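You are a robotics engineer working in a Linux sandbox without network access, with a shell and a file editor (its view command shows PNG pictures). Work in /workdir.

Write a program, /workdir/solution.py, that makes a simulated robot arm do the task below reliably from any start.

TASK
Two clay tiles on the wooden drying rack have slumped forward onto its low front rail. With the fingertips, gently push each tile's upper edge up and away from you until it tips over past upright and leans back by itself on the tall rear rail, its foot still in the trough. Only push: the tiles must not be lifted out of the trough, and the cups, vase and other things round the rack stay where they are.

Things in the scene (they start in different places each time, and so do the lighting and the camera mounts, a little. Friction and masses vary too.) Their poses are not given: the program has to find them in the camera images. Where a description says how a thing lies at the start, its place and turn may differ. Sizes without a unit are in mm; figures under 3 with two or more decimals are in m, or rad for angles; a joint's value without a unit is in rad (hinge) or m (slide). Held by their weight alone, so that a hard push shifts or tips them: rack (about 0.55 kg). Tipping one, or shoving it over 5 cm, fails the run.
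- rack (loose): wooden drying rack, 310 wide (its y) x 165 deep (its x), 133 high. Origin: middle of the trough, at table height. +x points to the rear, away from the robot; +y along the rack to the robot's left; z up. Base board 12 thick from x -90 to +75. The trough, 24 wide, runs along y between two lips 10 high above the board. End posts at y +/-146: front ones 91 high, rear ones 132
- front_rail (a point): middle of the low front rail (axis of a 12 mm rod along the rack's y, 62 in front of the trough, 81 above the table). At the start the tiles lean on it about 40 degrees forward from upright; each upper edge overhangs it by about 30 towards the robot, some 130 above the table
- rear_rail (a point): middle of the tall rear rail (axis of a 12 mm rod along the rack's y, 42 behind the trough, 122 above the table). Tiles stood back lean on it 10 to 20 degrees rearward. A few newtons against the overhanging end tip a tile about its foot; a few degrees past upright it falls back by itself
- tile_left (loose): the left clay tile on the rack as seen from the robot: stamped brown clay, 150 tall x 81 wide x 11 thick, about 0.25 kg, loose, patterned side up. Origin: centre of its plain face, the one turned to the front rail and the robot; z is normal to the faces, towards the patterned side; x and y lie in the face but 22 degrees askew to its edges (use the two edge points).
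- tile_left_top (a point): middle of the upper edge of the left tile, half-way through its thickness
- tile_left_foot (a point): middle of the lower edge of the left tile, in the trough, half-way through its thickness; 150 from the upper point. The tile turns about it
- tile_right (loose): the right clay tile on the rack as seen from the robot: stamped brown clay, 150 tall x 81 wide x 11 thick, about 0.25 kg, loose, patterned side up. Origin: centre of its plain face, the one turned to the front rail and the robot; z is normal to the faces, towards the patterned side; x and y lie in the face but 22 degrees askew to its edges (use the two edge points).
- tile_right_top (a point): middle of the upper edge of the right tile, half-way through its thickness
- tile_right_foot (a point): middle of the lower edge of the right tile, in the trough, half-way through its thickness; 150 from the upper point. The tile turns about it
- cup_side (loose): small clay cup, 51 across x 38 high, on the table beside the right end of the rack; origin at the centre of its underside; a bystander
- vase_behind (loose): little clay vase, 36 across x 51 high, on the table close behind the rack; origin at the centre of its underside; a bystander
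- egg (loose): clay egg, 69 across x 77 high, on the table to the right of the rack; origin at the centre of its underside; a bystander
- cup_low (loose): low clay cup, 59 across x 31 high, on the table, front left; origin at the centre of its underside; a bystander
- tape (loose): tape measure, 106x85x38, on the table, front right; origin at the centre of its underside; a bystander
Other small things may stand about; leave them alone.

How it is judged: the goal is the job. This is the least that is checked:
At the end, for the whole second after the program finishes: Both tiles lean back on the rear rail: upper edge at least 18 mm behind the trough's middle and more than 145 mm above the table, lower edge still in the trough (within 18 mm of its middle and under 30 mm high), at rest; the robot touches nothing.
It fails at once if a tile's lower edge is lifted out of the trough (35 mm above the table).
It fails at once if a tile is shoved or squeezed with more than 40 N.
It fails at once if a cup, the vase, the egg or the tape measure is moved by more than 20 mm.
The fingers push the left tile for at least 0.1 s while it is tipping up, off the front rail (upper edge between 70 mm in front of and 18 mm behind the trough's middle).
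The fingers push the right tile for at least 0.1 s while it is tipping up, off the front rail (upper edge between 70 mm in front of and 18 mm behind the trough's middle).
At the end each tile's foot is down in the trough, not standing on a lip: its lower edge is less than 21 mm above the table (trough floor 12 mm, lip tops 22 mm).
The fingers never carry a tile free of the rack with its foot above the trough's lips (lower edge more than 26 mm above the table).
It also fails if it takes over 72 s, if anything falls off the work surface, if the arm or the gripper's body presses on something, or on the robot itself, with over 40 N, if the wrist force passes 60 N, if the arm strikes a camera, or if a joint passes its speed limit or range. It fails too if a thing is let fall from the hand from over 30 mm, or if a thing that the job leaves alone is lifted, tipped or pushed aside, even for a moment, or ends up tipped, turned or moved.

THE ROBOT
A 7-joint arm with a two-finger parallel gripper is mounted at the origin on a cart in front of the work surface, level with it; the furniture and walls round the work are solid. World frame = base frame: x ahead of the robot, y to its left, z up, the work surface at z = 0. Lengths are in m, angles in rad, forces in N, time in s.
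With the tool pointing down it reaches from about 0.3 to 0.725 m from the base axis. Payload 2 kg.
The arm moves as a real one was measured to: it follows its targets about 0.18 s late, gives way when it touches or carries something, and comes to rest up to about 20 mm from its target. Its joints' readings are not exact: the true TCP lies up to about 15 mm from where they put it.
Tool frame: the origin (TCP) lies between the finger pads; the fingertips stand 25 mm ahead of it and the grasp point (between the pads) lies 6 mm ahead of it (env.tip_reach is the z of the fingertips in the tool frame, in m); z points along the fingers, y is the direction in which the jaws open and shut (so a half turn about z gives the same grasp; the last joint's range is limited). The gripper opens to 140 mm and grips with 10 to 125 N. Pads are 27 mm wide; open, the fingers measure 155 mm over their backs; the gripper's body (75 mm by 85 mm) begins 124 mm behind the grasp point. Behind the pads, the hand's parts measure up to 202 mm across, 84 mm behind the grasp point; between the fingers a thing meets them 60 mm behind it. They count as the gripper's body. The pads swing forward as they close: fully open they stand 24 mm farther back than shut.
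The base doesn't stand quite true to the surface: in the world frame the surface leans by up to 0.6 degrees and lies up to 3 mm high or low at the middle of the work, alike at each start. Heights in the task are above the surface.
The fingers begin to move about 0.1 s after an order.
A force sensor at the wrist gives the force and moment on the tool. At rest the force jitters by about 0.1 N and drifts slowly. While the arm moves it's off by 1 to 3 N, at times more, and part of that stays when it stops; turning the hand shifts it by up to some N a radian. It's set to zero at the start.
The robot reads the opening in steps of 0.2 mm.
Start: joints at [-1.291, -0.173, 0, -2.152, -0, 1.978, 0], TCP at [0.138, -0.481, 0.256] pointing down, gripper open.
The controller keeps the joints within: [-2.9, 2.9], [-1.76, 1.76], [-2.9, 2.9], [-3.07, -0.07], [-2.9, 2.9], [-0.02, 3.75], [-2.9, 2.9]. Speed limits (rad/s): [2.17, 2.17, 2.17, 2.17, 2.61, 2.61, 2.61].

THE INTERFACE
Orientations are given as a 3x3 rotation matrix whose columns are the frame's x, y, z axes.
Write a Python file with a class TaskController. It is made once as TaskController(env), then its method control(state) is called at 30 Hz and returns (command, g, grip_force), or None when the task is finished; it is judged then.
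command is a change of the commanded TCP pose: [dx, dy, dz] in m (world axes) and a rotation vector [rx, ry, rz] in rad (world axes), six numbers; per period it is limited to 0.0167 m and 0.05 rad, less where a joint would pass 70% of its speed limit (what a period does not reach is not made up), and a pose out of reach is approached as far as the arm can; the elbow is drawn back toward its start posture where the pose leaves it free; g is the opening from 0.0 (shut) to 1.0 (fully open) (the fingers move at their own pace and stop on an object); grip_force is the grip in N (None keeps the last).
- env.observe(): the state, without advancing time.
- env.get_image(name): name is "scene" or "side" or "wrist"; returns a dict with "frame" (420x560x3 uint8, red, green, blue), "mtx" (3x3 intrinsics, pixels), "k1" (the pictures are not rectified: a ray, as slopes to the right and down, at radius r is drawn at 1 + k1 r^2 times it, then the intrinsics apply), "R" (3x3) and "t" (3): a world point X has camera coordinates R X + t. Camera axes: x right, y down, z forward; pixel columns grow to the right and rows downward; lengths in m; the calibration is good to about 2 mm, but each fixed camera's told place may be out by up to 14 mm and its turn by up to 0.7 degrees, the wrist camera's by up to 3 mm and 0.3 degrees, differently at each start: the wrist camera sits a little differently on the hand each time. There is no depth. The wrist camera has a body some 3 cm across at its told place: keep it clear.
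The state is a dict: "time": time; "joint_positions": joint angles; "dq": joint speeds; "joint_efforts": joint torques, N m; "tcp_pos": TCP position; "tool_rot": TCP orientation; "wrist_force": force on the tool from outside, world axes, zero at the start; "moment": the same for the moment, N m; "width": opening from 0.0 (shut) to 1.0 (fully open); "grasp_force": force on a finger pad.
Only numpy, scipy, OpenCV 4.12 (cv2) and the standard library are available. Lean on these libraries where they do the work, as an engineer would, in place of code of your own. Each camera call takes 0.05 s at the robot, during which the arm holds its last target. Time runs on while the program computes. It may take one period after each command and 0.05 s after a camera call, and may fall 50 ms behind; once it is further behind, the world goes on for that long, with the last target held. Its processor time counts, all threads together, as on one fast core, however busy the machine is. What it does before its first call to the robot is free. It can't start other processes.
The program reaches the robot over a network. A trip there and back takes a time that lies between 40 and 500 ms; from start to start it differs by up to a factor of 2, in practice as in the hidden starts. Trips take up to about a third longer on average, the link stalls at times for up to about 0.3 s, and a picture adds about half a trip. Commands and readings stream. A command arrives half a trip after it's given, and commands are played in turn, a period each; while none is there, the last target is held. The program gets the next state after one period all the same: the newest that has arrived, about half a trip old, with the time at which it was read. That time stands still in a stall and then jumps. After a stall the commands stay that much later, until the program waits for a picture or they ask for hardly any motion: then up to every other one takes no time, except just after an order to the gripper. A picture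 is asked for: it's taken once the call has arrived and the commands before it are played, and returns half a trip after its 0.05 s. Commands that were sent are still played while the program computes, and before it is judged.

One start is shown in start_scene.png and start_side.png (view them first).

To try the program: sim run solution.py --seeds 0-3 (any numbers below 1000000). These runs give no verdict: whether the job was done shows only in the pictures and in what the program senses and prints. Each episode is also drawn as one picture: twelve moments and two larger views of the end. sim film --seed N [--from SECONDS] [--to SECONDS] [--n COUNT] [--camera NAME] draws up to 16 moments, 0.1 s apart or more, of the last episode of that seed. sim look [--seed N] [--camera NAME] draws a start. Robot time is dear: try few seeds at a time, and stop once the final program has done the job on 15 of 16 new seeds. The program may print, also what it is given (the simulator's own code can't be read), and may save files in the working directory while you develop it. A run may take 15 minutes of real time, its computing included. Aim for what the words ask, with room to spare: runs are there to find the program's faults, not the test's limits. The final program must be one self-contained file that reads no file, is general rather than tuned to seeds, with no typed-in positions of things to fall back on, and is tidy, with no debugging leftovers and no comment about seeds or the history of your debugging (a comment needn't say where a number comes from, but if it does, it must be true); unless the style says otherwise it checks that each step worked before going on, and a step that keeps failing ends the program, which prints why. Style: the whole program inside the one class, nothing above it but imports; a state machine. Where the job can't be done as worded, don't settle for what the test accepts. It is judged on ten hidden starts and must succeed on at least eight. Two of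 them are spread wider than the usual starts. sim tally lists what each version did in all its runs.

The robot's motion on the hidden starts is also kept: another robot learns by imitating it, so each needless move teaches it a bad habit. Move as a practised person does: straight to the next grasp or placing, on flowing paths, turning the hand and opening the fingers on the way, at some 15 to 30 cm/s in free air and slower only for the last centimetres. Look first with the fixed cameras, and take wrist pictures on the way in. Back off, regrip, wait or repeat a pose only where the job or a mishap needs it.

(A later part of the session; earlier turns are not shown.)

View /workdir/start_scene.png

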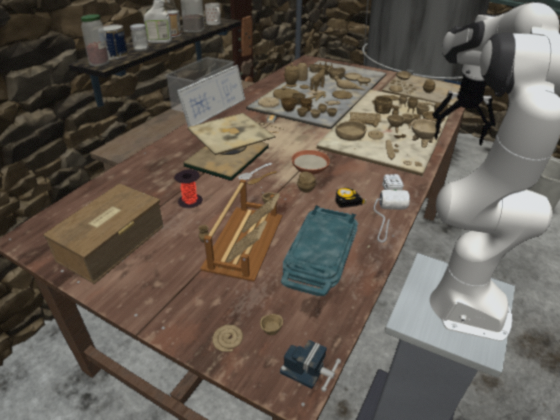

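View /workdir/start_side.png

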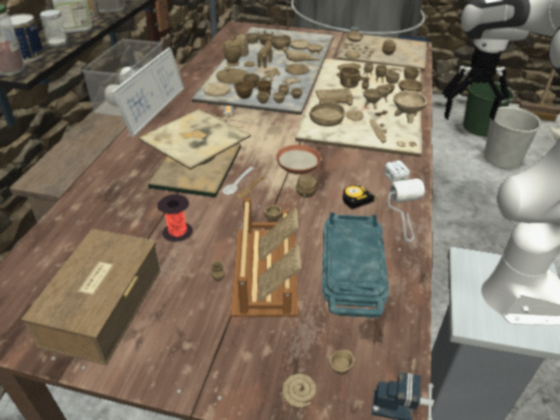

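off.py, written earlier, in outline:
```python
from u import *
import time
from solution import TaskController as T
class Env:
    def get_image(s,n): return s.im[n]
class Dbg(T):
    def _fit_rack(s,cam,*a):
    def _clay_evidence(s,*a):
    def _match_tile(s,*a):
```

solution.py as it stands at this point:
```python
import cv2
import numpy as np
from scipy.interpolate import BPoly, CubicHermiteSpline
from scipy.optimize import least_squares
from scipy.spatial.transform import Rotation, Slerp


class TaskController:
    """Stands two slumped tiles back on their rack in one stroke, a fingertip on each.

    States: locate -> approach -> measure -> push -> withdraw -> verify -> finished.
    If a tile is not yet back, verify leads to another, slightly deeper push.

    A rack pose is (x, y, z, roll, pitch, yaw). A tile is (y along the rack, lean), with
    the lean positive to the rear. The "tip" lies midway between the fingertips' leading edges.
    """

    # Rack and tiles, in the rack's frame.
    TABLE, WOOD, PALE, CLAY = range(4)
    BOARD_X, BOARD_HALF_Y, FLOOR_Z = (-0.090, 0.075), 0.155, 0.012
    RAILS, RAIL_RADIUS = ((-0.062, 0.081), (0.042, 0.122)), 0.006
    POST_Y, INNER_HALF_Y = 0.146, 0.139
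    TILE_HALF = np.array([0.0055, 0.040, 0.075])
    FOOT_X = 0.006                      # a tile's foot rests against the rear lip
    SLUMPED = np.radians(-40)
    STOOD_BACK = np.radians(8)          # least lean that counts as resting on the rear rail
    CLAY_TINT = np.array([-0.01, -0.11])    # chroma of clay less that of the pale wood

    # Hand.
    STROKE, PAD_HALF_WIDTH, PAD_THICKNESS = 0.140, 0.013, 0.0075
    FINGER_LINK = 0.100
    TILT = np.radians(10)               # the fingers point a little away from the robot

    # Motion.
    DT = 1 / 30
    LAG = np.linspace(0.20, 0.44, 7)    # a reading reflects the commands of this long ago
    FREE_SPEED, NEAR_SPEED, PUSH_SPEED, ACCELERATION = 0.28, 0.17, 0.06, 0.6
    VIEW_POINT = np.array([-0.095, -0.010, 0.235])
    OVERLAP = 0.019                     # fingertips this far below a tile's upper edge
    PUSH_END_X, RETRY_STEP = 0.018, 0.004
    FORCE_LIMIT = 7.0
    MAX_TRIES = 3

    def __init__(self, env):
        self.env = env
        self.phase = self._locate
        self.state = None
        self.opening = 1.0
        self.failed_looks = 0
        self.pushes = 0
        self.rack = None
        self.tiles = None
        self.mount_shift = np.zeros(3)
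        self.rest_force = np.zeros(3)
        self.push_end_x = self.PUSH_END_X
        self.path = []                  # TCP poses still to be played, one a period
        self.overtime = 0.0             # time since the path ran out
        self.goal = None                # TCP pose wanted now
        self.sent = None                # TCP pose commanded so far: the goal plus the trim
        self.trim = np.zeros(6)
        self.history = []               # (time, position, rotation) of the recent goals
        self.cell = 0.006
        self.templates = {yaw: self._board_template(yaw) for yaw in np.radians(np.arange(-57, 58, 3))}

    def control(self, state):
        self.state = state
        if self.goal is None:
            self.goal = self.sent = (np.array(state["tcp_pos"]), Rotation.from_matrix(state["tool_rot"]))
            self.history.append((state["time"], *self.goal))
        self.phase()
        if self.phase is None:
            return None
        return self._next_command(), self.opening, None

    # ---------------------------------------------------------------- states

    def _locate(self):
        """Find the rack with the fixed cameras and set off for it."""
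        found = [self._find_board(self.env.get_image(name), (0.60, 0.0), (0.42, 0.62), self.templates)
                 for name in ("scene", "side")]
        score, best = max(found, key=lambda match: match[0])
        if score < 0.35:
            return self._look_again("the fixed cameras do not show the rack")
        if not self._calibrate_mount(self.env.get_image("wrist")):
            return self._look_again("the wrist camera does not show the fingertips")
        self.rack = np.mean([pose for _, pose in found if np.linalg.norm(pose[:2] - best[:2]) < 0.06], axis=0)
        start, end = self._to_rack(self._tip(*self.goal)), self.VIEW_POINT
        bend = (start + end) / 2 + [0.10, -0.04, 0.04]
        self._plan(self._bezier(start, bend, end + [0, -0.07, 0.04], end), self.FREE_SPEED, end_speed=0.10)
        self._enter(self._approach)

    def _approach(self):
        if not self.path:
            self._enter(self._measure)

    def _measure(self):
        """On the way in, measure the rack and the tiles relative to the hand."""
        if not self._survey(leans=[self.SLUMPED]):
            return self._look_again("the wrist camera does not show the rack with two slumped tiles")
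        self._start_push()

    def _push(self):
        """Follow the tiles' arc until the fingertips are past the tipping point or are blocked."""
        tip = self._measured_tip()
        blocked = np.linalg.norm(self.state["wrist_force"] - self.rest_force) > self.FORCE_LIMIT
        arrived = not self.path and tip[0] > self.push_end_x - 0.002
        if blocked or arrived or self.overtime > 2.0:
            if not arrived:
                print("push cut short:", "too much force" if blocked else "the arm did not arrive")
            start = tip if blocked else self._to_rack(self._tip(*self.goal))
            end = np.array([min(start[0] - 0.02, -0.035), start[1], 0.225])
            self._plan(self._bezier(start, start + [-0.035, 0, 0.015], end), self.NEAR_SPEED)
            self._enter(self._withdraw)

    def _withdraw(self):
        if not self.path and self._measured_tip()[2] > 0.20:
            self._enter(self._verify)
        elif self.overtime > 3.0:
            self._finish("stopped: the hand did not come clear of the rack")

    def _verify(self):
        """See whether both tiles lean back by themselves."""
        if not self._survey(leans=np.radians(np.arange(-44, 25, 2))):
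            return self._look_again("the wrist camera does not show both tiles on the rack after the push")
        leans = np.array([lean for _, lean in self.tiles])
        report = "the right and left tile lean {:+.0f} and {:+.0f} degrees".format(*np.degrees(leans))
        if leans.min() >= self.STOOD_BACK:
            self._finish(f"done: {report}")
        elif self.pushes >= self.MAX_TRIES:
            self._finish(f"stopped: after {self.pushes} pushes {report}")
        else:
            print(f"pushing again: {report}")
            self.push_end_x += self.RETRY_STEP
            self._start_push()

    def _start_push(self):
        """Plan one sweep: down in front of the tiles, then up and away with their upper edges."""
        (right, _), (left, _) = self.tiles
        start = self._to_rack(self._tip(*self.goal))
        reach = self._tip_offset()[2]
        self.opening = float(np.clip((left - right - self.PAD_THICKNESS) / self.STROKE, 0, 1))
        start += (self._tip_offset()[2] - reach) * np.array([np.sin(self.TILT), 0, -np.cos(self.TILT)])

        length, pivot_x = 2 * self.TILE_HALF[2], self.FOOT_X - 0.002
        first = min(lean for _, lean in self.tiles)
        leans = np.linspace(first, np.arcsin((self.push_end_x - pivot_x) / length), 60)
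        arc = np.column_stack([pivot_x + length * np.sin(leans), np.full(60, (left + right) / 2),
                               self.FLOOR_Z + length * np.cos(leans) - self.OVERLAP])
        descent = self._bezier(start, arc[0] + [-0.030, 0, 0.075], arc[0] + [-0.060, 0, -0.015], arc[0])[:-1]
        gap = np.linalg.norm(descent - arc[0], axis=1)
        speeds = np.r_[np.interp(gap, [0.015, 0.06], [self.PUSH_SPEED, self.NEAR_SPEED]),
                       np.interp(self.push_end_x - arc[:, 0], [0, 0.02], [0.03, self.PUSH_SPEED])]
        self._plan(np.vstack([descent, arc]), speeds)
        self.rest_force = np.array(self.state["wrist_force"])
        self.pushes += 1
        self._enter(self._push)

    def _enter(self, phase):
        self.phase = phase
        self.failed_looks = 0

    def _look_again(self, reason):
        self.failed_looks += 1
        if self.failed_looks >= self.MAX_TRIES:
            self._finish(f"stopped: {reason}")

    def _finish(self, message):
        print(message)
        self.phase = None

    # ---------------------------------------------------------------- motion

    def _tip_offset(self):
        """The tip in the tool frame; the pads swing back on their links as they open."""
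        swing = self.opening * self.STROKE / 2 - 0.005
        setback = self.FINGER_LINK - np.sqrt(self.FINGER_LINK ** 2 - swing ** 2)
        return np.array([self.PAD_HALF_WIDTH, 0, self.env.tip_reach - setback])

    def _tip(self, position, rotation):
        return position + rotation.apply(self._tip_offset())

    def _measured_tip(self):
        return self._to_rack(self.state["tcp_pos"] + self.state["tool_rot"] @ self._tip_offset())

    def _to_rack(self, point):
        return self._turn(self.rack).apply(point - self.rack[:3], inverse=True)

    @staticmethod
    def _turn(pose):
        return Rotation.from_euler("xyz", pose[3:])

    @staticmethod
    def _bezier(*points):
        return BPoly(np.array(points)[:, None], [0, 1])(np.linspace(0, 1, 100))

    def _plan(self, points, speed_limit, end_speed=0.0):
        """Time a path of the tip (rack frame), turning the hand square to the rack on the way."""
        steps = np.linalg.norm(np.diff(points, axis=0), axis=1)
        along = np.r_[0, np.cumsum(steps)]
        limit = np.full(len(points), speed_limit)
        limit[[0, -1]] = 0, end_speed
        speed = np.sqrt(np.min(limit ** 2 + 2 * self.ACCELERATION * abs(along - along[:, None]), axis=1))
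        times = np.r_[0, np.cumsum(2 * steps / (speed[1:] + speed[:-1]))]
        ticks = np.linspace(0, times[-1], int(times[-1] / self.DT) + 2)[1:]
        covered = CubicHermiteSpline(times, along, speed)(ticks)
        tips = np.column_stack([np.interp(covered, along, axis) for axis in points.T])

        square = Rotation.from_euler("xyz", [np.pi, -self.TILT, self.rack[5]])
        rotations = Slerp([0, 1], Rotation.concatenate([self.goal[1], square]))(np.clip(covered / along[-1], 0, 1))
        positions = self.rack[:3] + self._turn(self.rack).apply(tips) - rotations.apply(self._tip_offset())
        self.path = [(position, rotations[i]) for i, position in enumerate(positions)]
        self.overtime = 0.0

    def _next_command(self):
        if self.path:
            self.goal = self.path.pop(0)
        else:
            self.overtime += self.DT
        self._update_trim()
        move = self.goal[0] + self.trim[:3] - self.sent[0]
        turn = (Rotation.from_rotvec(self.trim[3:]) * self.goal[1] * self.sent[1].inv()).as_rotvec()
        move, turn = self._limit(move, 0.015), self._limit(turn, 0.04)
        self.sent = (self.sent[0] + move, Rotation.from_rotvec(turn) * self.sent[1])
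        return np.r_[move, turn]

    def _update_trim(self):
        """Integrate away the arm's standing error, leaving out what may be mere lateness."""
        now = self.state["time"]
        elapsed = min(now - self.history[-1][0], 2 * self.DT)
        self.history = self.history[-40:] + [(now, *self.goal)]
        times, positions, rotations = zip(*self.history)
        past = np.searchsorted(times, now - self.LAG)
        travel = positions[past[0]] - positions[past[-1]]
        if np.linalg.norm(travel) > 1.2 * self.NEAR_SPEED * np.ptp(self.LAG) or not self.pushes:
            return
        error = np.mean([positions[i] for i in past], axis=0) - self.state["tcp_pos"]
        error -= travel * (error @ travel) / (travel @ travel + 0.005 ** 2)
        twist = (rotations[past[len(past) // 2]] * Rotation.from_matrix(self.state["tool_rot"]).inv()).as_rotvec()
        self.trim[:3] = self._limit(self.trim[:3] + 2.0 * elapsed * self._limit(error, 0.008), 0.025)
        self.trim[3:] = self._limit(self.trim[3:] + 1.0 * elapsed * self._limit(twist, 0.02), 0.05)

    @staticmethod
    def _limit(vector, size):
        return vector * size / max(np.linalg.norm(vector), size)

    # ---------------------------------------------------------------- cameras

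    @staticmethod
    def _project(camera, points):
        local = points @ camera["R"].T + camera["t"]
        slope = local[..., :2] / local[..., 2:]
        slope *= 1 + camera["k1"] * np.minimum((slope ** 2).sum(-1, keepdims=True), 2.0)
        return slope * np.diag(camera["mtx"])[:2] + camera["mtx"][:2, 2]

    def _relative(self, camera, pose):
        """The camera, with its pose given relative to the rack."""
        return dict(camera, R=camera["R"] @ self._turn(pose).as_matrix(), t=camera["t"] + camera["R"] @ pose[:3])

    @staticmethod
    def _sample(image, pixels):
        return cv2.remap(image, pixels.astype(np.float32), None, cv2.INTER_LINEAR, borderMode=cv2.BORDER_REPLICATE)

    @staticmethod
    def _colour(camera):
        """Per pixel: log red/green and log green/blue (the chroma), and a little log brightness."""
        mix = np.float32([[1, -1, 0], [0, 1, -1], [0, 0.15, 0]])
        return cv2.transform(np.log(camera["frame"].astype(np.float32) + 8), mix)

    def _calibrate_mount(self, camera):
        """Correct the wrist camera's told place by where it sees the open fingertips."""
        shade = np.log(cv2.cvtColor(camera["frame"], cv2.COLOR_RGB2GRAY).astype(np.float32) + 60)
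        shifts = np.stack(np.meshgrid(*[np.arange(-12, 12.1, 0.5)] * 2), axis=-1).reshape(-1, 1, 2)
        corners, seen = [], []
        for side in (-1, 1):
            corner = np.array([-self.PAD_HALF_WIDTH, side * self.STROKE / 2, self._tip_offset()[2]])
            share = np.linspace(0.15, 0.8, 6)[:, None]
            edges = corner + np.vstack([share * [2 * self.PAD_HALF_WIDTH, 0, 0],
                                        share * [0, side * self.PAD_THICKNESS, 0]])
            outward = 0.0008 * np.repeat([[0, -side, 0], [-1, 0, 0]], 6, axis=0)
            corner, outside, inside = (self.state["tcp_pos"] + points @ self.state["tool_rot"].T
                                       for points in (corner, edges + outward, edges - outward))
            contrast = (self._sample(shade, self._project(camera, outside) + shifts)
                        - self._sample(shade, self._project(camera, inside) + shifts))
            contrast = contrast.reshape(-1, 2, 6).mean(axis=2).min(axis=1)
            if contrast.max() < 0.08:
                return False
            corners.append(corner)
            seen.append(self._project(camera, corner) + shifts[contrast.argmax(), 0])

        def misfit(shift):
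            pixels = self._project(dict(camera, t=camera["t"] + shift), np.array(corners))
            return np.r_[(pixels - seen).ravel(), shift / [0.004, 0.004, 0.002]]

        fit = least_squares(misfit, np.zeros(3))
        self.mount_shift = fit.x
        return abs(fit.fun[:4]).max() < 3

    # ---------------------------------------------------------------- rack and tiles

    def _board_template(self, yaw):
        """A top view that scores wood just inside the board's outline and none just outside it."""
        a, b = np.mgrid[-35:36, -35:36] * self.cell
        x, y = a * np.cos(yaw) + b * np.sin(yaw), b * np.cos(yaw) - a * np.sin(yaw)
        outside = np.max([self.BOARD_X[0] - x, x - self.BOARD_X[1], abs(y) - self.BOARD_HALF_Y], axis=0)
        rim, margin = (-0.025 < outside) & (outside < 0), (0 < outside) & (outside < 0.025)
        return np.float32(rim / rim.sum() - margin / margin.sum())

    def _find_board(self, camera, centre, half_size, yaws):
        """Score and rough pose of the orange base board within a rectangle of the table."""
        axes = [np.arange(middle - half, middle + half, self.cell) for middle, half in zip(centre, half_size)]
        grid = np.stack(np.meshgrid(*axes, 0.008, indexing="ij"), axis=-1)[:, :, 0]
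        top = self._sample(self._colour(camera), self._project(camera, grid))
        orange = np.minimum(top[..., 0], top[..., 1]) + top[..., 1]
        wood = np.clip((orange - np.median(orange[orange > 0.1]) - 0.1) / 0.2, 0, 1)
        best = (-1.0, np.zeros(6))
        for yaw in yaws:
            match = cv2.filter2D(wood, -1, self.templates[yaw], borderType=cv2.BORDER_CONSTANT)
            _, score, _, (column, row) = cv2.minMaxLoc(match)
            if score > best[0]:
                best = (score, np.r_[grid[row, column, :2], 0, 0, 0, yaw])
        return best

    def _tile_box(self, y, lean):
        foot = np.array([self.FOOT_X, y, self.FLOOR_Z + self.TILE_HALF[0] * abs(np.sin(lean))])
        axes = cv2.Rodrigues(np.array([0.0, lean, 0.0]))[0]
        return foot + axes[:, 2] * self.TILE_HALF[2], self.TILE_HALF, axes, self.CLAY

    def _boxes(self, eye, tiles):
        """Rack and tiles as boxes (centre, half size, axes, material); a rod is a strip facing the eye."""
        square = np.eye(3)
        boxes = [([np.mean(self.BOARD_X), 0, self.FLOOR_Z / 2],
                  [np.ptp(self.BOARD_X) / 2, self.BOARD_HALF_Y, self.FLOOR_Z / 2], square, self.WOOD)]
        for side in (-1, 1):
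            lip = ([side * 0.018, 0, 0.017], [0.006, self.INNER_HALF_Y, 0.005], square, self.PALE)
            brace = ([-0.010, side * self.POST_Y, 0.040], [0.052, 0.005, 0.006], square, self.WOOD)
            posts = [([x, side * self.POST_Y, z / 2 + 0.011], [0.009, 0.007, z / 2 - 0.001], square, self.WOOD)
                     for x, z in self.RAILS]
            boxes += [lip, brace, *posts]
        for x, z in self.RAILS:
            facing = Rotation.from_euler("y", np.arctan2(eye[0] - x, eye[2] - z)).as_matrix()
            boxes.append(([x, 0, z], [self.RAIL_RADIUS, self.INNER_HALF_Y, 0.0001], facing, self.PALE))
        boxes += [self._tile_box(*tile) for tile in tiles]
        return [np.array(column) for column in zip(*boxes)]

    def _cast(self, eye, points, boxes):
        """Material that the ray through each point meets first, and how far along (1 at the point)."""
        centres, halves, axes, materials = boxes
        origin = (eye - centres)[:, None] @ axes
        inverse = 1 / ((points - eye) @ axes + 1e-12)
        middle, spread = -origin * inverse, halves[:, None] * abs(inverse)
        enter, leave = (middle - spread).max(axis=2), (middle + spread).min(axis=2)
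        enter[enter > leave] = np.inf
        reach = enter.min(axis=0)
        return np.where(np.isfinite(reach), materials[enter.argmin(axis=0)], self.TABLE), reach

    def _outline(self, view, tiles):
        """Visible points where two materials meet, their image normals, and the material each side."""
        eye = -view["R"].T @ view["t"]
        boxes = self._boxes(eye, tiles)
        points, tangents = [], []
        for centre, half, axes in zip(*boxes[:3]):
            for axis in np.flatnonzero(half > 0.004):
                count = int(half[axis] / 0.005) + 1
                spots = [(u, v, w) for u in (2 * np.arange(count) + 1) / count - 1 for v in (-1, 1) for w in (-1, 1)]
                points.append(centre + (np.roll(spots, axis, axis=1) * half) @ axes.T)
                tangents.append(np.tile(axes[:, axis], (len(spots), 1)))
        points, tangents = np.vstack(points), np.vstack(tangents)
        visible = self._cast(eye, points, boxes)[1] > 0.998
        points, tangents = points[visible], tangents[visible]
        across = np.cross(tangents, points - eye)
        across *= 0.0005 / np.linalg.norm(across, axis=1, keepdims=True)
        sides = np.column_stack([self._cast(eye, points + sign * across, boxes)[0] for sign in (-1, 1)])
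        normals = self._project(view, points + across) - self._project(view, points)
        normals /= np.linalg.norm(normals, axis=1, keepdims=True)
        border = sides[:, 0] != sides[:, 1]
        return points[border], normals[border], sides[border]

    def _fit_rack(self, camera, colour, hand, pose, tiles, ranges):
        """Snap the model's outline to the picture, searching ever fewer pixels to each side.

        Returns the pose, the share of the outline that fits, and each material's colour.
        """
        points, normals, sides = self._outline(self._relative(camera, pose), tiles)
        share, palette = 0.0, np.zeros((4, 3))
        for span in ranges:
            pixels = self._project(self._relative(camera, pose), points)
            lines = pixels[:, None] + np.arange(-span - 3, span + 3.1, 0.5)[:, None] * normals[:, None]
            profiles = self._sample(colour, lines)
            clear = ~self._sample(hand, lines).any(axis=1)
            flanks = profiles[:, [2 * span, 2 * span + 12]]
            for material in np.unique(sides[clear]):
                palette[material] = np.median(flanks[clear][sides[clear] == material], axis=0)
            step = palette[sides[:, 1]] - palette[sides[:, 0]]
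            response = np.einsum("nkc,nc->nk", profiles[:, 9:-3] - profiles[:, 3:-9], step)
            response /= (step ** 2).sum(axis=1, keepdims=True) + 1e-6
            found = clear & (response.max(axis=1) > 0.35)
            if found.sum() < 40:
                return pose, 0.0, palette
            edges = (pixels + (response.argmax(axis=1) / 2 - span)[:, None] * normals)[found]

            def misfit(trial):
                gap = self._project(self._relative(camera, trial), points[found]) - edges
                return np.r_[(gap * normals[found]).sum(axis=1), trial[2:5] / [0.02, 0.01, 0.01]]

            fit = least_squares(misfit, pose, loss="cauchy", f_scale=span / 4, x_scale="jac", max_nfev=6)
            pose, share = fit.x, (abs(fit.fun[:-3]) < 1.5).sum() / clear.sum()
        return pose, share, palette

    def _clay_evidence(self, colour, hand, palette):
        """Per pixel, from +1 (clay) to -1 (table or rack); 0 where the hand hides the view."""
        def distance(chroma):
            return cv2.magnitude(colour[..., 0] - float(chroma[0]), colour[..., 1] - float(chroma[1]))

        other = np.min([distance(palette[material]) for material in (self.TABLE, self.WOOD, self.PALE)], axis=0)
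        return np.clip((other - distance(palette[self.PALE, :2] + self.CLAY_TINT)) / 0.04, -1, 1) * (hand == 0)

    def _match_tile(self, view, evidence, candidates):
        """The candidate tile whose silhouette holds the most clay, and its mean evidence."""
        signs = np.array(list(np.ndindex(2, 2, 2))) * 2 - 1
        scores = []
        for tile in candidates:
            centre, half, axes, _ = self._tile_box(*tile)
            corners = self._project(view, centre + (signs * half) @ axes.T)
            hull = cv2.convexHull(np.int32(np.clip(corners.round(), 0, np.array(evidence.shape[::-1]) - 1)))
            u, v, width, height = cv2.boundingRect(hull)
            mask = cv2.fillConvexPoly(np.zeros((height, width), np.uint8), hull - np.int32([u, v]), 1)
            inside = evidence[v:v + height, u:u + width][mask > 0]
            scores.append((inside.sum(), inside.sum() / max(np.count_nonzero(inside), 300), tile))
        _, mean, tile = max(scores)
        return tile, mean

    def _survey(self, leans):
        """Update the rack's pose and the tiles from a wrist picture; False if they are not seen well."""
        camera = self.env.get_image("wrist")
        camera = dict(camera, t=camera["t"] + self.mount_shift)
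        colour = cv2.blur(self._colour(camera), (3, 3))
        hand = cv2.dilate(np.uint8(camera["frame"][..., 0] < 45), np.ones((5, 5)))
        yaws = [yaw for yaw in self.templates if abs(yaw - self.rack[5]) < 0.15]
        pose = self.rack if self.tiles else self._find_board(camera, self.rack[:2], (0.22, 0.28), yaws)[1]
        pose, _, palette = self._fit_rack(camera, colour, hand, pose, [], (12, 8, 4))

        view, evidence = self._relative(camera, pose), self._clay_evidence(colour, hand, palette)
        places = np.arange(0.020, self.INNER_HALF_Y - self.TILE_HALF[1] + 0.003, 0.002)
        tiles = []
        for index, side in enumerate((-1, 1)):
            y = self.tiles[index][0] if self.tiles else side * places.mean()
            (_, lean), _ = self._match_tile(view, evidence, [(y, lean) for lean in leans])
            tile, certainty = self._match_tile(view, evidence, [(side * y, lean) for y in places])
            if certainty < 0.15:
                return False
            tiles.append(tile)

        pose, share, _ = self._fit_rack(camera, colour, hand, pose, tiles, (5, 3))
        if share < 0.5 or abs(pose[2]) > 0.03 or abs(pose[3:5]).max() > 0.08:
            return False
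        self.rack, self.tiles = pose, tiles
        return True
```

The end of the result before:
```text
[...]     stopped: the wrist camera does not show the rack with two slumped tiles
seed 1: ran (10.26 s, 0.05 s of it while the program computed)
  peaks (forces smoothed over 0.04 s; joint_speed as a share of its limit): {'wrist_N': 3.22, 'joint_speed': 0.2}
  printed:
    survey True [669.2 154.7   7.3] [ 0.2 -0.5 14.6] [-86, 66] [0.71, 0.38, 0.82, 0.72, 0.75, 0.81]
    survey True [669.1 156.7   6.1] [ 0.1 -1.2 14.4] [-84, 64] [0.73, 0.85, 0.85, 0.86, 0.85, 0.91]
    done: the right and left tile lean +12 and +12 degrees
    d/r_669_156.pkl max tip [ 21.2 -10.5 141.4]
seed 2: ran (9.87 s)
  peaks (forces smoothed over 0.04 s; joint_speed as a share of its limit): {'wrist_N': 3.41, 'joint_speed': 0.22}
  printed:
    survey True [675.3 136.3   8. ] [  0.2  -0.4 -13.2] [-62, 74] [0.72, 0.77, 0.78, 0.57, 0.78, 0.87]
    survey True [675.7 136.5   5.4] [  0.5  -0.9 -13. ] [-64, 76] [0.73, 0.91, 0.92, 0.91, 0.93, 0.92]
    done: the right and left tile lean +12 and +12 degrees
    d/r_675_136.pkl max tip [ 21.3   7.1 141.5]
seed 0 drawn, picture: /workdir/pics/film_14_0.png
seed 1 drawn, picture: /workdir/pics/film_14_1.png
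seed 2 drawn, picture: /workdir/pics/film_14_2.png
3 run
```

```bash
cd /workdir; ls d/r_*; cat > v3.py <<'E'
from off import *
import glob,sys,os
ims=[]
for f in sys.argv[1:] or sorted(glob.glob('d/r_*'),key=os.path.getmtime):
    D=pickle.load(open(f,'rb'));e=Env();e.im=dict(D['ims'][:3]);c=Dbg(e);c.control(D['log'][0][0])
    for k,(n,w) in enumerate(D['ims'][3:5]):
        e.im['wrist']=w;c.info=[];ok=c._survey(np.radians(np.arange(-44,25,2)) if k else [c.SLUMPED])
        print(f,ok,(c.rack[:3]*1e3).round(1),ok and (np.array(c.tiles)*[1e3,57.3]).round().tolist(),c.info,c.last[1][2][:,:2].round(2).tolist());ims.append(c.draw())
ims=ims[:12];ims+=[ims[0]*0]*(-len(ims)%3)
cv2.imwrite('a.png',np.vstack([np.hstack(ims[i:i+3]) for i in range(0,len(ims),3)]))
E
python3 v3.py; cat > lg.py <<'E'
from off import *
import sys
for st,ph,g,m,tr in pickle.load(open(sys.argv[1],'rb'))['log'][int(sys.argv[2])::4]: print(round(st['time'],2),ph,(g*1e3).round(),(m*1e3).round(1),(tr*1e3).round(),st['wrist_force'].round(1))
E
python3 lg.py d/r_669_156.pkl 90; sim film --seed 1 --from 5 --to 10.2 --n 16 --camera side
```

View /workdir/a.png

View /workdir/pics/film_14_1.png

```text
d/r_657_13.pkl
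d/r_669_156.pkl
d/r_675_136.pkl
d/r_657_13.pkl False [657.  13.   0.] False [0.85, -0.07, 0.0] [[0.23, 0.15], [0.36, 0.41], [0.23, 0.28], [0.0, 0.0]]
d/r_657_13.pkl False [657.  13.   0.] False [0.81, -0.11, 0.01] [[0.23, 0.15], [0.36, 0.41], [0.22, 0.27], [0.0, 0.0]]
d/r_675_136.pkl True [675.3 136.3   8. ] [[-62.0, -40.0], [74.0, -40.0]] [0.72, 0.77, 0.78, 0.57, 0.78, 0.87] [[0.25, 0.15], [0.36, 0.45], [0.19, 0.34], [0.13, 0.23]]
d/r_675_136.pkl True [675.7 136.5   5.4] [[-64.0, 12.0], [76.0, 12.0]] [0.73, 0.91, 0.92, 0.91, 0.93, 0.92] [[0.25, 0.15], [0.36, 0.46], [0.19, 0.34], [0.12, 0.23]]
d/r_669_156.pkl True [669.2 154.7   7.3] [[-86.0, -40.0], [66.0, -40.0]] [0.71, 0.38, 0.82, 0.72, 0.75, 0.81] [[0.24, 0.19], [0.39, 0.44], [0.21, 0.38], [0.17, 0.26]]
d/r_669_156.pkl True [669.1 156.7   6.1] [[-84.0, 12.0], [64.0, 12.0]] [0.73, 0.85, 0.85, 0.86, 0.85, 0.91] [[0.24, 0.19], [0.39, 0.44], [0.21, 0.38], [0.16, 0.25]]
3.56 _approach [-96. -17. 239.] [-134.4  -73.3  254.7] [0. 0. 0. 0. 0. 0.] [-0.1  0.6 -0.1]
3.69 _push [-103.    1.  228.] [-124.5  -33.   240.9] [0. 0. 0. 0. 0. 0.] [ 0.1  1.1 -0.4]
4.02 _push [-106.   -1.  221.] [-111.4    5.9  223.7] [ 3.  0.  0. -1. -1.  3.] [-0.1  1.7 -0.5]
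4.15 _push [-112.   -3.  204.] [-111.3    4.5  223.8] [ 5. -0.  1. -2. -3.  5.] [0.1 0.9 0.1]
4.28 _push [-119.   -6.  183.] [-110.1    1.7  223.1] [ 6. -1.  1. -3. -4.  7.] [0.1 1.2 0.8]
4.42 _push [-125.   -8.  162.] [-109.8   -1.7  214.2] [ 7. -1.  1. -4. -5.  9.] [0.6 0.7 1.4]
4.55 _push [-128.   -9.  141.] [-113.4   -5.6  194.2] [ 7. -1.  1. -5. -5. 12.] [1.2 1.  1. ]
4.68 _push [-127.  -10.  124.] [-118.6   -8.4  170.1] [ 6. -1.  1. -6. -6. 14.] [ 0.4  0.2 -0.4]
4.82 _push [-120.  -10.  112.] [-123.2   -9.7  147.5] [ 5. -1.  1. -7. -7. 15.] [-0.1  0.7 -0.5]
4.95 _push [-111.  -10.  107.] [-125.2  -10.2  129.4] [ 4. -1.  1. -8. -8. 16.] [-0.5  0.2 -0.6]
5.08 _push [-103.  -10.  106.] [-123.2  -10.5  116.5] [ 4. -0.  1. -8. -8. 15.] [-0.2  1.3 -0.1]
5.22 _push [-95. -10. 107.] [-120.1  -10.6  107.5] [ 4.  0.  2. -8. -9. 12.] [-0.1  1.1 -0.6]
5.35 _push [-88. -10. 111.] [-113.9  -10.3  104.9] [ 5.  0.  3. -8. -9. 10.] [-0.3  0.2 -0.2]
5.48 _push [-82. -10. 116.] [-103.9   -9.7  107. ] [ 5.  1.  3. -8. -9.  7.] [-0.   1.  -0.1]
5.62 _push [-75. -10. 120.] [-93.6  -9.1 111. ] [ 5.  1.  2. -8. -8.  5.] [-1.8  0.9  0.8]
5.75 _push [-69. -10. 124.] [-89.5  -9.4 114.6] [ 6.  1.  2. -8. -6.  2.] [-1.5  0.8 -0.9]
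5.88 _push [-62. -10. 128.] [-84.9  -9.3 118. ] [ 6.  1.  1. -8. -5.  0.] [-2.9  0.2  0.3]
6.02 _push [-54. -10. 131.] [-78.4  -9.3 122.6] [ 7.  1.  0. -8. -5. -2.] [-2.8  0.3  1.1]
6.15 _push [-47. -10. 134.] [-70.5  -9.3 127.4] [ 8.  1. -0. -9. -4. -4.] [-2.4  0.3  1.6]
6.28 _push [-39. -10. 137.] [-61.8  -9.3 131.4] [ 8.  1. -1. -9. -3. -6.] [-2.1  0.4  1.5]
6.42 _push [-32. -10. 139.] [-52.8  -9.3 134. ] [ 9.  1. -2. -9. -2. -8.] [-1.4  0.7  1.5]
6.55 _push [-24. -10. 140.] [-43.9  -9.3 135.3] [  9.   0.  -2. -10.  -1.  -9.] [-1.   1.1  1.1]
6.68 _push [-16. -10. 142.] [-35.1  -9.3 136.1] [  9.   0.  -2. -10.   0. -10.] [-1.2  0.3  0.6]
6.82 _push [ -8. -10. 142.] [-26.6  -9.3 136.9] [  9.   0.  -1. -11.   2. -11.] [-0.3  1.  -0.3]
6.95 _push [ -1. -10. 143.] [-18.3  -9.2 138. ] [  9.  -0.  -0. -12.   2. -12.] [-0.6  1.   0.4]
7.08 _push [  6. -10. 143.] [-10.2  -9.2 139.1] [  9.  -0.   1. -13.   3. -12.] [-0.2  0.8  0.2]
7.22 _push [ 12. -10. 143.] [ -2.   -9.4 140.4] [  8.  -1.   2. -14.   4. -13.] [ 0.1  0.9 -0. ]
7.35 _push [ 17. -10. 142.] [  5.1  -9.6 141.2] [  8.  -1.   2. -14.   4. -13.] [-0.3  0.5  0.2]
7.48 _push [ 18. -10. 142.] [ 11.5  -9.7 141.6] [  8.  -1.   2. -15.   5. -14.] [0.  0.9 0.3]
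7.62 _withdraw [ 18. -10. 142.] [ 17.   -9.9 141.8] [  8.  -1.   3. -16.   5. -14.] [ 0.   0.9 -0.2]
7.75 _withdraw [ 11. -10. 146.] [ 20.3 -10.2 141.6] [  8.  -1.   3. -16.   5. -15.] [0.4 0.5 0.5]
7.88 _withdraw [ -3. -10. 157.] [ 21.2 -10.6 141.4] [  7.  -1.   3. -16.   6. -15.] [-0.   0.7  0.2]
8.02 _withdraw [-16. -10. 175.] [ 20.8 -11.  141.5] [  7.  -1.   3. -16.   6. -15.] [ 0.3  0.9 -0.2]
8.15 _withdraw [-25. -10. 195.] [ 17.3 -11.9 146.8] [  6.  -1.   3. -16.   6. -15.] [ 1.   0.8 -0.8]
8.28 _withdraw [-32. -10. 214.] [  8.  -13.3 162.1] [  4.  -0.   1. -15.   6. -16.] [-0.1  1.1 -0.2]
8.42 _withdraw [-35. -10. 224.] [ -3.3 -14.4 184.5] [  2.  -0.   0. -13.   6. -16.] [0.3 0.8 0.7]
8.55 None [-33. -12. 227.] [-11.8 -17.1 208.3] [  1.  -0.  -0. -12.   6. -15.] [-0.4  1.1  1. ]
picture: /workdir/pics/part_0_1.png
```

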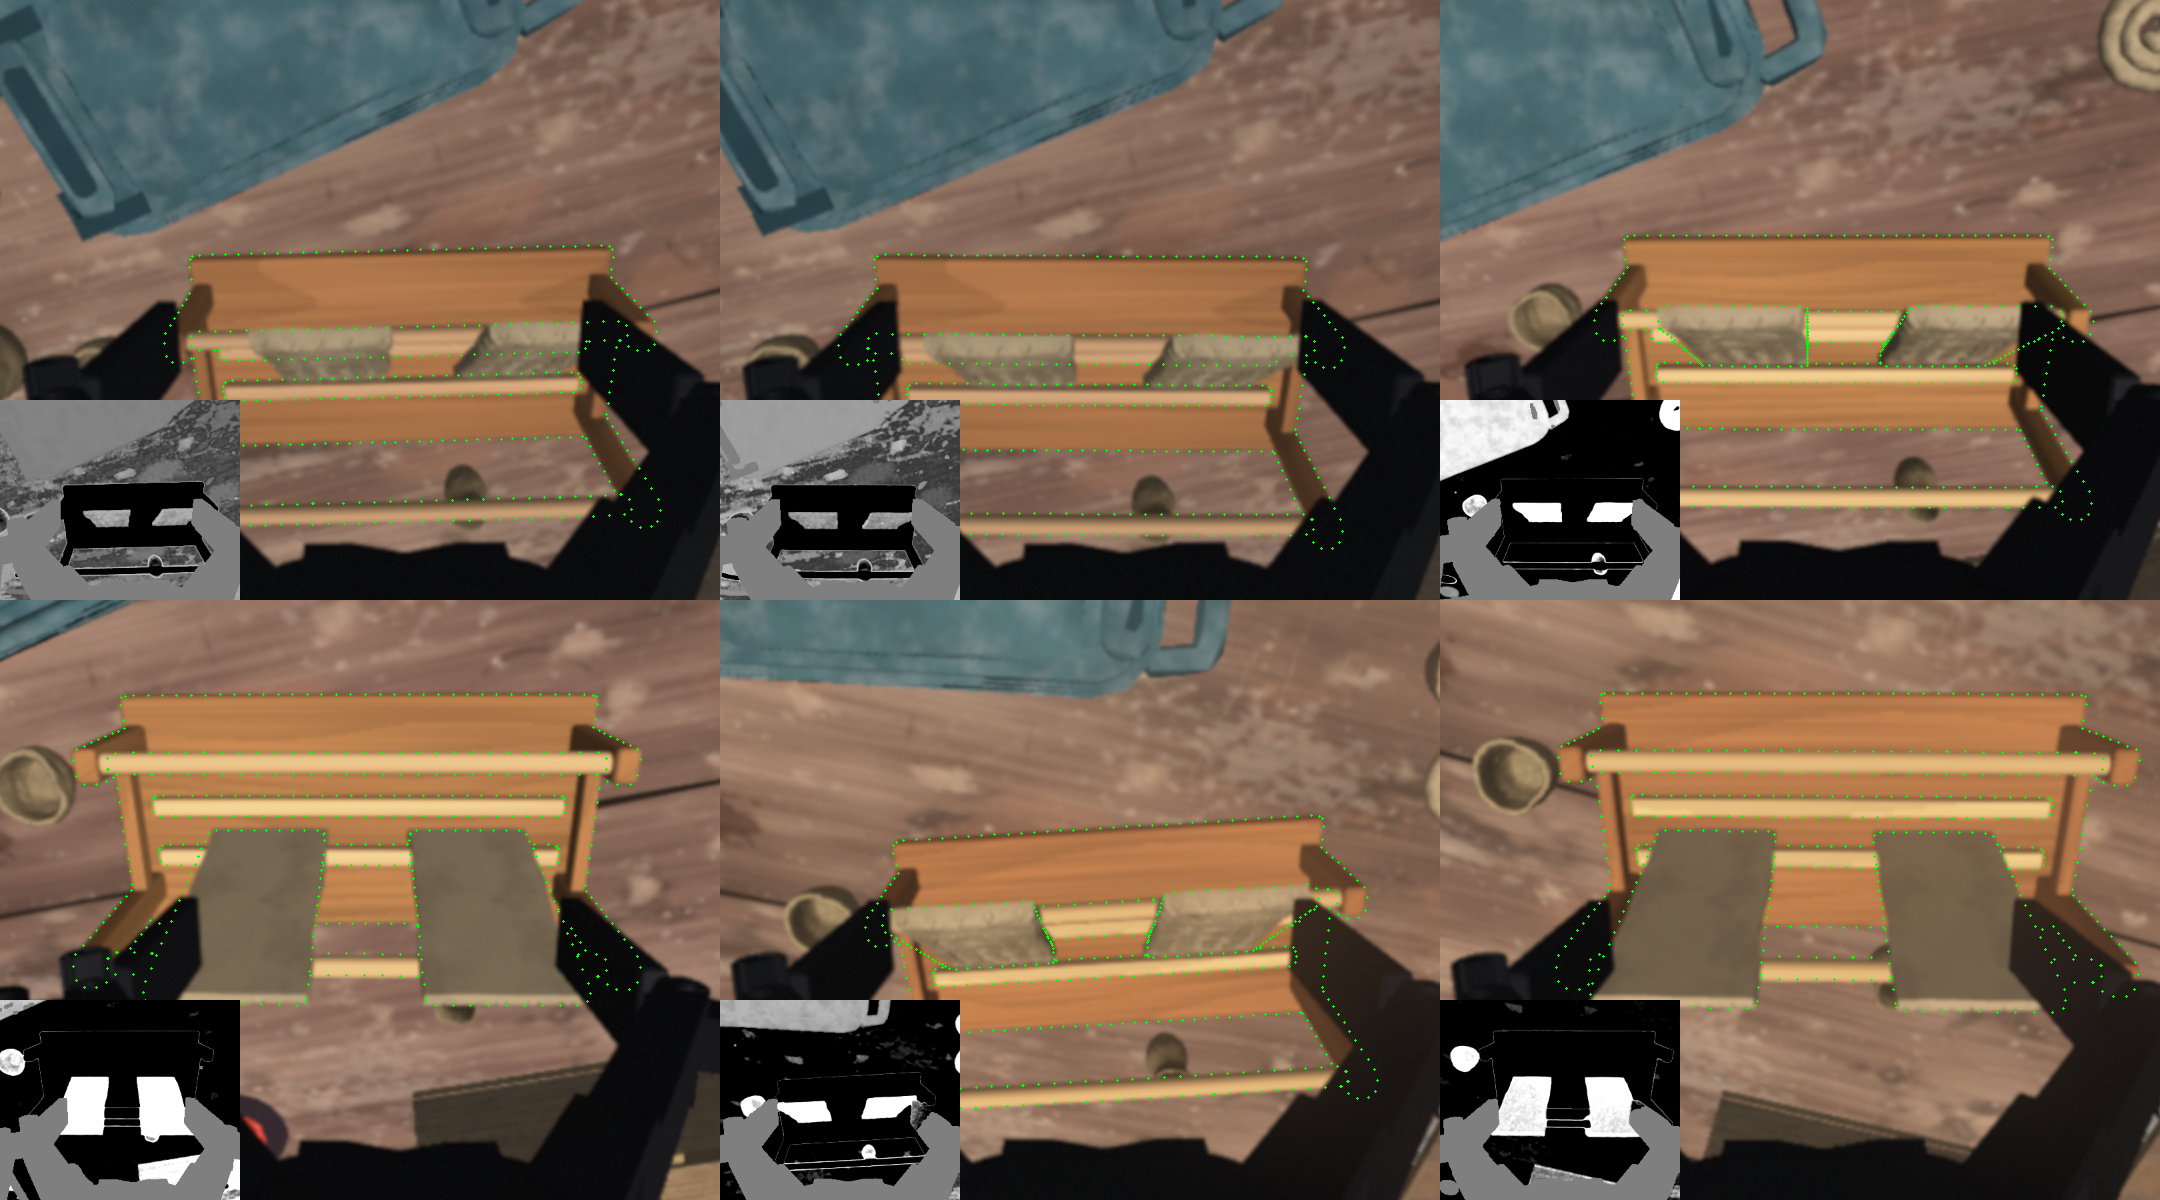

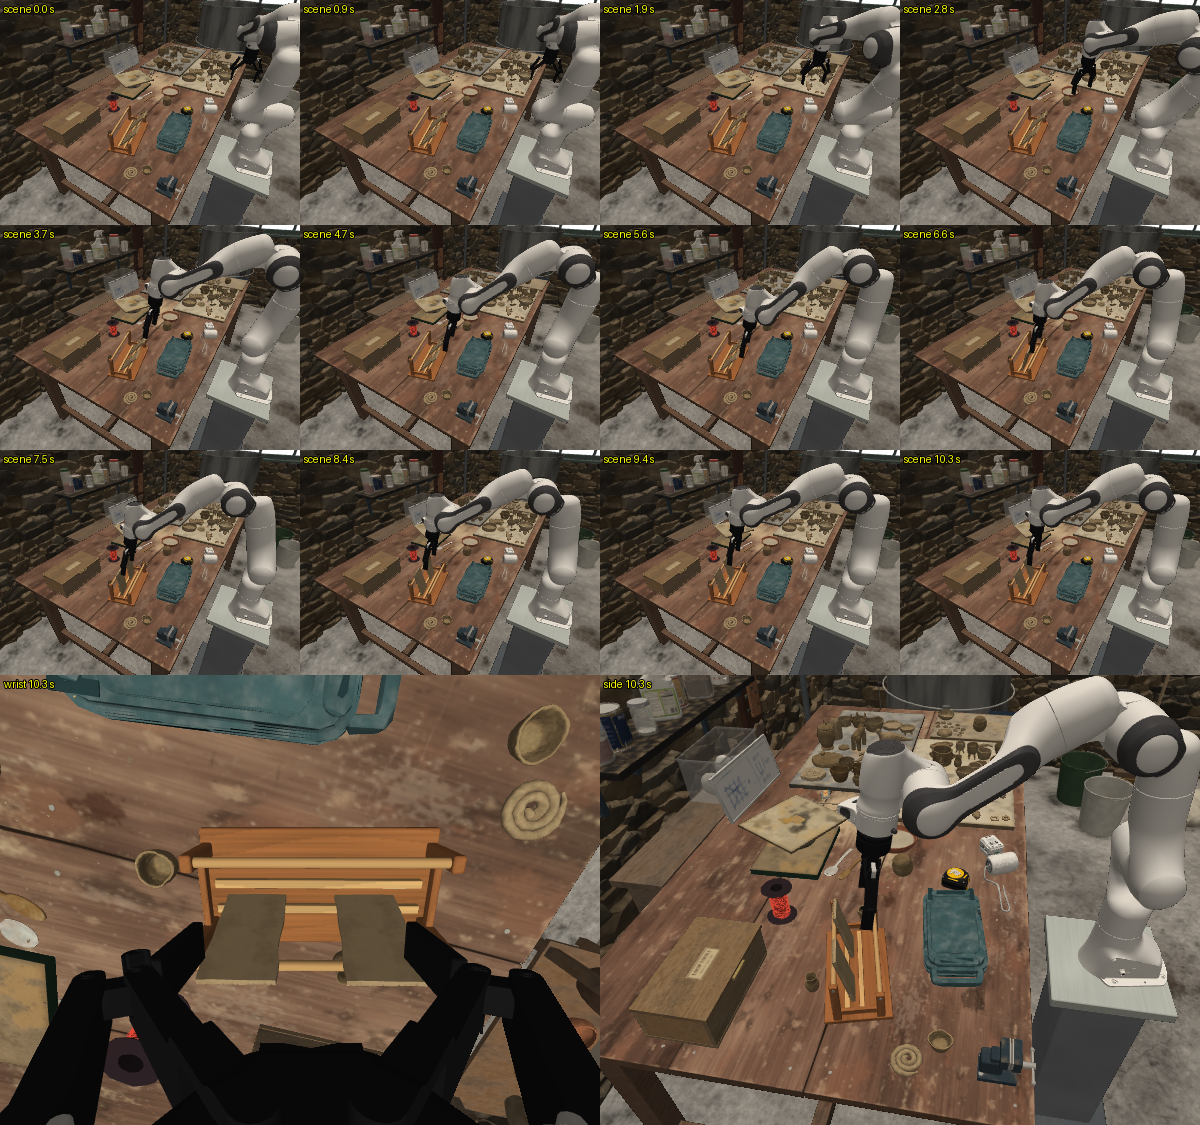

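```bash
cd /workdir; cat > ed.py <<'E'
s=open('solution.py').read()
def R(a,b):
    global s
    assert s.count(a)==1,a
    s=s.replace(a,b)
R("    CLAY_TINT = np.array([-0.01, -0.11])    # chroma of clay less that of the pale wood\n","")
a=s.index("    def _clay_evidence"); b=s.index("    def _match_tile")
s=s[:a]+'''    def _slumped_clay(self, view, colour):
        """The clay's colour: a tile is wide enough to cover the middle of its half of the rack."""
        points = []
        for side in (-1, 1):
            centre, half, axes, _ = self._tile_box(side * self.INNER_HALF_Y / 2, self.SLUMPED)
            points.append(centre + (np.mgrid[0:1, -0.3:0.3:9j, 0:1:12j].reshape(3, -1).T * half) @ axes.T)
        return np.median(self._sample(colour, self._project(view, np.array(points))), axis=(0, 1))

    def _clay_evidence(self, colour, hand, palette, clay):
        """Per pixel, from +1 (clay) to -1 (table or rack); 0 where the hand hides the view."""
        evidence = 1.0
        for other in palette[[self.TABLE, self.WOOD, self.PALE]]:
            axis = 2 * (clay - other) / (np.sum((clay - other) ** 2) + 0.02 ** 2)
            evidence = np.minimum(evidence, cv2.transform(colour, np.r_[axis, -axis @ (clay + other) / 2][None]))
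        return np.maximum(evidence, -1) * (hand == 0)

'''+s[b:]
R('''        view, evidence = self._relative(camera, pose), self._clay_evidence(colour, hand, palette)
''','''        view = self._relative(camera, pose)
        clay = self.clay if self.tiles else self._slumped_clay(view, colour)
        evidence = self._clay_evidence(colour, hand, palette, clay)
''')
R("self.rack, self.tiles = pose, tiles","self.rack, self.tiles, self.clay = pose, tiles, clay")
R("        self.tiles = None\n","        self.tiles = None               # right, left\n        self.clay = None                # the tiles' colour\n")
R('''        hand = cv2.dilate(np.uint8(camera["frame"][..., 0] < 45), np.ones((5, 5)))
''','''        red = camera["frame"][..., 0]
        hand = cv2.dilate(np.uint8(red < 0.28 * np.percentile(red[::4, ::4], 80)), np.ones((5, 5)))
''')
R("[-0.095, -0.010, 0.235]","[-0.090, -0.005, 0.250]")
R("0.018, 0.004\n","0.016, 0.004    # between the tipping point and the tile at rest\n")
R("FORCE_LIMIT = 7.0","FORCE_LIMIT = 9.0")
R("first = min(lean for _, lean in self.tiles)","first = np.clip(min(lean for _, lean in self.tiles), self.SLUMPED, np.radians(-10))")
R("speed_limit, end_speed=0.0)","speed_limit, start_speed=0.0, end_speed=0.0)")
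R("= 0, end_speed","= start_speed, end_speed")
R("arc]), speeds)","arc]), speeds, start_speed=self.VIEW_SPEED)")
R("self._plan(self._bezier(start, bend, end + [0, -0.07, 0.04], end), self.FREE_SPEED, end_speed=0.10)","sweep = self._bezier(start, bend, end + [0, -0.07, 0.04], end)\n        self._plan(sweep, self.FREE_SPEED, end_speed=self.VIEW_SPEED)")
R("    FREE_SPEED, NEAR_SPEED, PUSH_SPEED, ACCELERATION = 0.28, 0.17, 0.06, 0.6\n","    FREE_SPEED, NEAR_SPEED, VIEW_SPEED, PUSH_SPEED = 0.28, 0.18, 0.14, 0.06\n    ACCELERATION = 0.6\n")
open('solution.py','w').write(s)
E
python3 ed.py; python3 v3.py
cat > stress.py <<'E'
from off import *
import glob
rng=np.random.default_rng(0)
for f in sorted(glob.glob('d/r_*')):
    D=pickle.load(open(f,'rb'));e=Env();e.im=dict(D['ims'][:3]);c=Dbg(e);c.control(D['log'][0][0]);w=D['ims'][3][1]
    e.im['wrist']=w;c.info=[];c._survey([c.SLUMPED]);r0=c.rack;t0=np.array(c.tiles);P=r0[:3]+c._turn(r0).apply([.016,0,.14]);E=[];bad=0
    for k in range(25):
        g=rng.uniform(.5,1.3)*rng.uniform(.9,1.1,3)
        e.im['wrist']=dict(w,frame=np.uint8(np.clip(w['frame']*g+rng.normal(0,2,w['frame'].shape),0,255)))
        c.rack=r0*[1,1,0,0,0,1]+rng.uniform(-1,1,6)*[.04,.04,0,0,0,.08];c.tiles=None;c.info=[]
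        if c._survey([c.SLUMPED]): E.append(np.r_[c._to_rack(P)-[.016,0,.14],(np.array(c.tiles)-t0)[:,0]])
        else: bad+=1;print('  ',g.round(2),c.info)
    print(f,'rejected',bad,'max err',(abs(np.array(E)).max(0)*1e3).round(1))
E
python3 stress.py
```

```text
d/r_657_13.pkl True [683.5  -4.2   6.2] [[-52.0, -40.0], [82.0, -40.0]] [0.85, 0.46, 0.58, 0.27, 0.68, 0.9] [[0.23, 0.15], [0.37, 0.41], [0.23, 0.28], [0.12, 0.22]]
d/r_657_13.pkl True [683.1  -5.2   6.3] [[-46.0, -40.0], [84.0, -40.0]] [0.82, 0.59, 0.62, 0.62, 0.63, 0.83] [[0.23, 0.15], [0.37, 0.41], [0.23, 0.28], [0.12, 0.22]]
d/r_675_136.pkl True [675.3 136.3   8. ] [[-62.0, -40.0], [74.0, -40.0]] [0.73, 0.63, 0.64, 0.48, 0.67, 0.86] [[0.25, 0.15], [0.36, 0.45], [0.19, 0.34], [0.13, 0.23]]
d/r_675_136.pkl True [675.6 136.3   5.5] [[-62.0, 12.0], [76.0, 12.0]] [0.73, 0.76, 0.76, 0.77, 0.79, 0.95] [[0.25, 0.15], [0.36, 0.46], [0.19, 0.34], [0.12, 0.23]]
d/r_669_156.pkl True [669.1 155.    7.4] [[-86.0, -40.0], [64.0, -40.0]] [0.71, 0.29, 0.7, 0.53, 0.54, 0.84] [[0.24, 0.19], [0.4, 0.44], [0.21, 0.38], [0.17, 0.26]]
d/r_669_156.pkl True [669.2 156.4   5.8] [[-84.0, 12.0], [66.0, 12.0]] [0.73, 0.43, 0.43, 0.34, 0.35, 0.91] [[0.24, 0.19], [0.39, 0.44], [0.21, 0.38], [0.16, 0.25]]
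d/r_657_13.pkl rejected 0 max err [0.4 1.8 0.6 2.  2. ]
d/r_669_156.pkl rejected 0 max err [1.1 1.5 1.4 4.  6. ]
d/r_675_136.pkl rejected 0 max err [1.7 2.3 2.5 2.  2. ]
```

```bash
cd /workdir; python3 - <<'E'
s=open('solution.py').read()
a='''        for other in palette[[self.TABLE, self.WOOD, self.PALE]]:
            axis = 2 * (clay - other) / (np.sum((clay - other) ** 2) + 0.02 ** 2)
'''
b='''        for material in (self.TABLE, self.WOOD, self.PALE):
            other = palette[material]
            contrast = (clay - other) * [1, 1, material == self.PALE]   # only pale wood is reliably brighter
            axis = 2 * contrast / (contrast @ contrast + 0.02 ** 2)
'''
assert a in s; open('solution.py','w').write(s.replace(a,b))
E
python3 v3.py; python3 stress.py; mkdir -p d/old; mv d/r_* d/old; cat solution.py tail.py > dev.py; sim run dev.py --seeds 0,3,4,5,6,7
```

```text
d/r_657_13.pkl True [683.5  -4.2   6.2] [[-52.0, -40.0], [82.0, -40.0]] [0.85, 0.47, 0.59, 0.3, 0.72, 0.9] [[0.23, 0.15], [0.37, 0.41], [0.23, 0.28], [0.12, 0.22]]
d/r_657_13.pkl True [683.1  -5.2   6.3] [[-46.0, -40.0], [84.0, -40.0]] [0.82, 0.6, 0.64, 0.65, 0.67, 0.83] [[0.23, 0.15], [0.37, 0.41], [0.23, 0.28], [0.12, 0.22]]
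d/r_675_136.pkl True [675.3 136.3   8. ] [[-62.0, -40.0], [74.0, -40.0]] [0.73, 0.64, 0.65, 0.5, 0.7, 0.86] [[0.25, 0.15], [0.36, 0.45], [0.19, 0.34], [0.13, 0.23]]
d/r_675_136.pkl True [675.6 136.3   5.5] [[-62.0, 12.0], [76.0, 12.0]] [0.73, 0.84, 0.84, 0.85, 0.87, 0.95] [[0.25, 0.15], [0.36, 0.46], [0.19, 0.34], [0.12, 0.23]]
d/r_669_156.pkl True [669.1 155.    7.4] [[-86.0, -40.0], [64.0, -40.0]] [0.71, 0.31, 0.72, 0.54, 0.56, 0.84] [[0.24, 0.19], [0.4, 0.44], [0.21, 0.38], [0.17, 0.26]]
d/r_669_156.pkl True [669.1 156.7   6.1] [[-84.0, 12.0], [64.0, 12.0]] [0.73, 0.77, 0.77, 0.65, 0.65, 0.91] [[0.24, 0.19], [0.39, 0.44], [0.21, 0.38], [0.16, 0.25]]
d/r_657_13.pkl rejected 0 max err [0.4 1.8 0.6 2.  2. ]
d/r_669_156.pkl rejected 0 max err [1.1 1.2 1.4 4.  2. ]
d/r_675_136.pkl rejected 0 max err [1.7 2.3 2.5 2.  2. ]
seed 0: ran (9.47 s)
  peaks (forces smoothed over 0.04 s; joint_speed as a share of its limit): {'wrist_N': 2.16, 'joint_speed': 0.2}
  printed:
    survey True [683.5  -5.2   5.8] [  0.5  -0.5 -14.6] [-50, 84] [0.75, 0.48, 0.64, 0.31, 0.69, 0.87]
    survey True [683.7  -2.2   3.8] [  0.  -1. -15.] [-52, 84] [0.7, 0.83, 0.88, 0.9, 0.9, 0.89]
    done: the right and left tile lean +12 and +12 degrees
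    d/r_683_-2.pkl max tip [ 19.5  16.1 141.6]
seed 3: ran (9.58 s)
  peaks (forces smoothed over 0.04 s; joint_speed as a share of its limit): {'wrist_N': 2.22, 'joint_speed': 0.21}
  printed:
    survey True [670.9 -41.2   4.6] [-0.4 -0.4  2.6] [-80, 60] [0.71, 0.37, 0.67, 0.66, 0.66, 0.82]
    survey True [671.3 -38.5   3.6] [-0.1 -1.1  2.8] [-82, 66] [0.69, 0.87, 0.89, 0.76, 0.89, 0.87]
    done: the right and left tile lean +12 and +12 degrees
    d/r_671_-38.pkl max tip [ 18.8 -10.3 141.3]
seed 4: ran (9.58 s)
  peaks (forces smoothed over 0.04 s; joint_speed as a share of its limit): {'wrist_N': 2.48, 'joint_speed': 0.2}
  printed:
    survey True [670.6  50.    6.2] [  0.2  -0.5 -12.8] [-66, 64] [0.72, 0.53, 0.56, 0.55, 0.58, 0.85]
    survey True [671.3  52.4   3.9] [  0.2  -0.9 -12.9] [-66, 64] [0.72, 0.85, 0.85, 0.87, 0.87, 0.92]
    done: the right and left tile lean +12 and +12 degrees
    d/r_671_52.pkl max tip [ 19.   -2.2 141.5]
seed 5: ran (9.96 s)
  peaks (forces smoothed over 0.04 s; joint_speed as a share of its limit): {'wrist_N': 1.85, 'joint_speed': 0.2}
  printed:
    survey True [676.3  73.8   5.6] [ 0.  -0.6 -6.8] [-50, 62] [0.72, 0.42, 0.61, 0.61, 0.61, 0.85]
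    survey True [676.4  76.6   4.3] [ 0.4 -1.1 -6.7] [-48, 64] [0.73, 0.83, 0.82, 0.82, 0.86, 0.92]
    done: the right and left tile lean +12 and +12 degrees
    d/r_676_76.pkl max tip [ 19.9   4.6 141.1]
seed 6: ran (10.07 s)
  peaks (forces smoothed over 0.04 s; joint_speed as a share of its limit): {'wrist_N': 2.44, 'joint_speed': 0.21}
  printed:
    survey True [674.8 142.9   7.6] [ 0.5 -0.6 -3.4] [-78, 72] [0.72, 0.32, 0.63, 0.51, 0.63, 0.86]
    survey True [674.3 145.3   6.2] [ 0.2 -1.1 -3.7] [-82, 74] [0.7, 0.86, 0.91, 0.86, 0.87, 0.87]
    done: the right and left tile lean +10 and +12 degrees
    d/r_674_145.pkl max tip [ 19.5  -3.4 141.6]
seed 7: ran (9.77 s)
  peaks (forces smoothed over 0.04 s; joint_speed as a share of its limit): {'wrist_N': 2.83, 'joint_speed': 0.21}
  printed:
    survey True [653.5  91.4   7.6] [ 0.9 -0.7 -7.9] [-66, 82] [0.73, 0.64, 0.69, 0.41, 0.73, 0.87]
    survey True [653.3  94.1   5.2] [ 0.5 -1.2 -8.3] [-68, 82] [0.71, 0.86, 0.87, 0.92, 0.92, 0.92]
    done: the right and left tile lean +12 and +12 degrees
    d/r_653_94.pkl max tip [ 18.4   7.2 141.4]
seed 0 drawn, picture: /workdir/pics/film_20_0.png
seed 3 drawn, picture: /workdir/pics/film_20_3.png
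seed 4 drawn, picture: /workdir/pics/film_20_4.png
seed 5 drawn, picture: /workdir/pics/film_20_5.png
seed 6 drawn, picture: /workdir/pics/film_20_6.png
seed 7 drawn, picture: /workdir/pics/film_20_7.png
6 run
```

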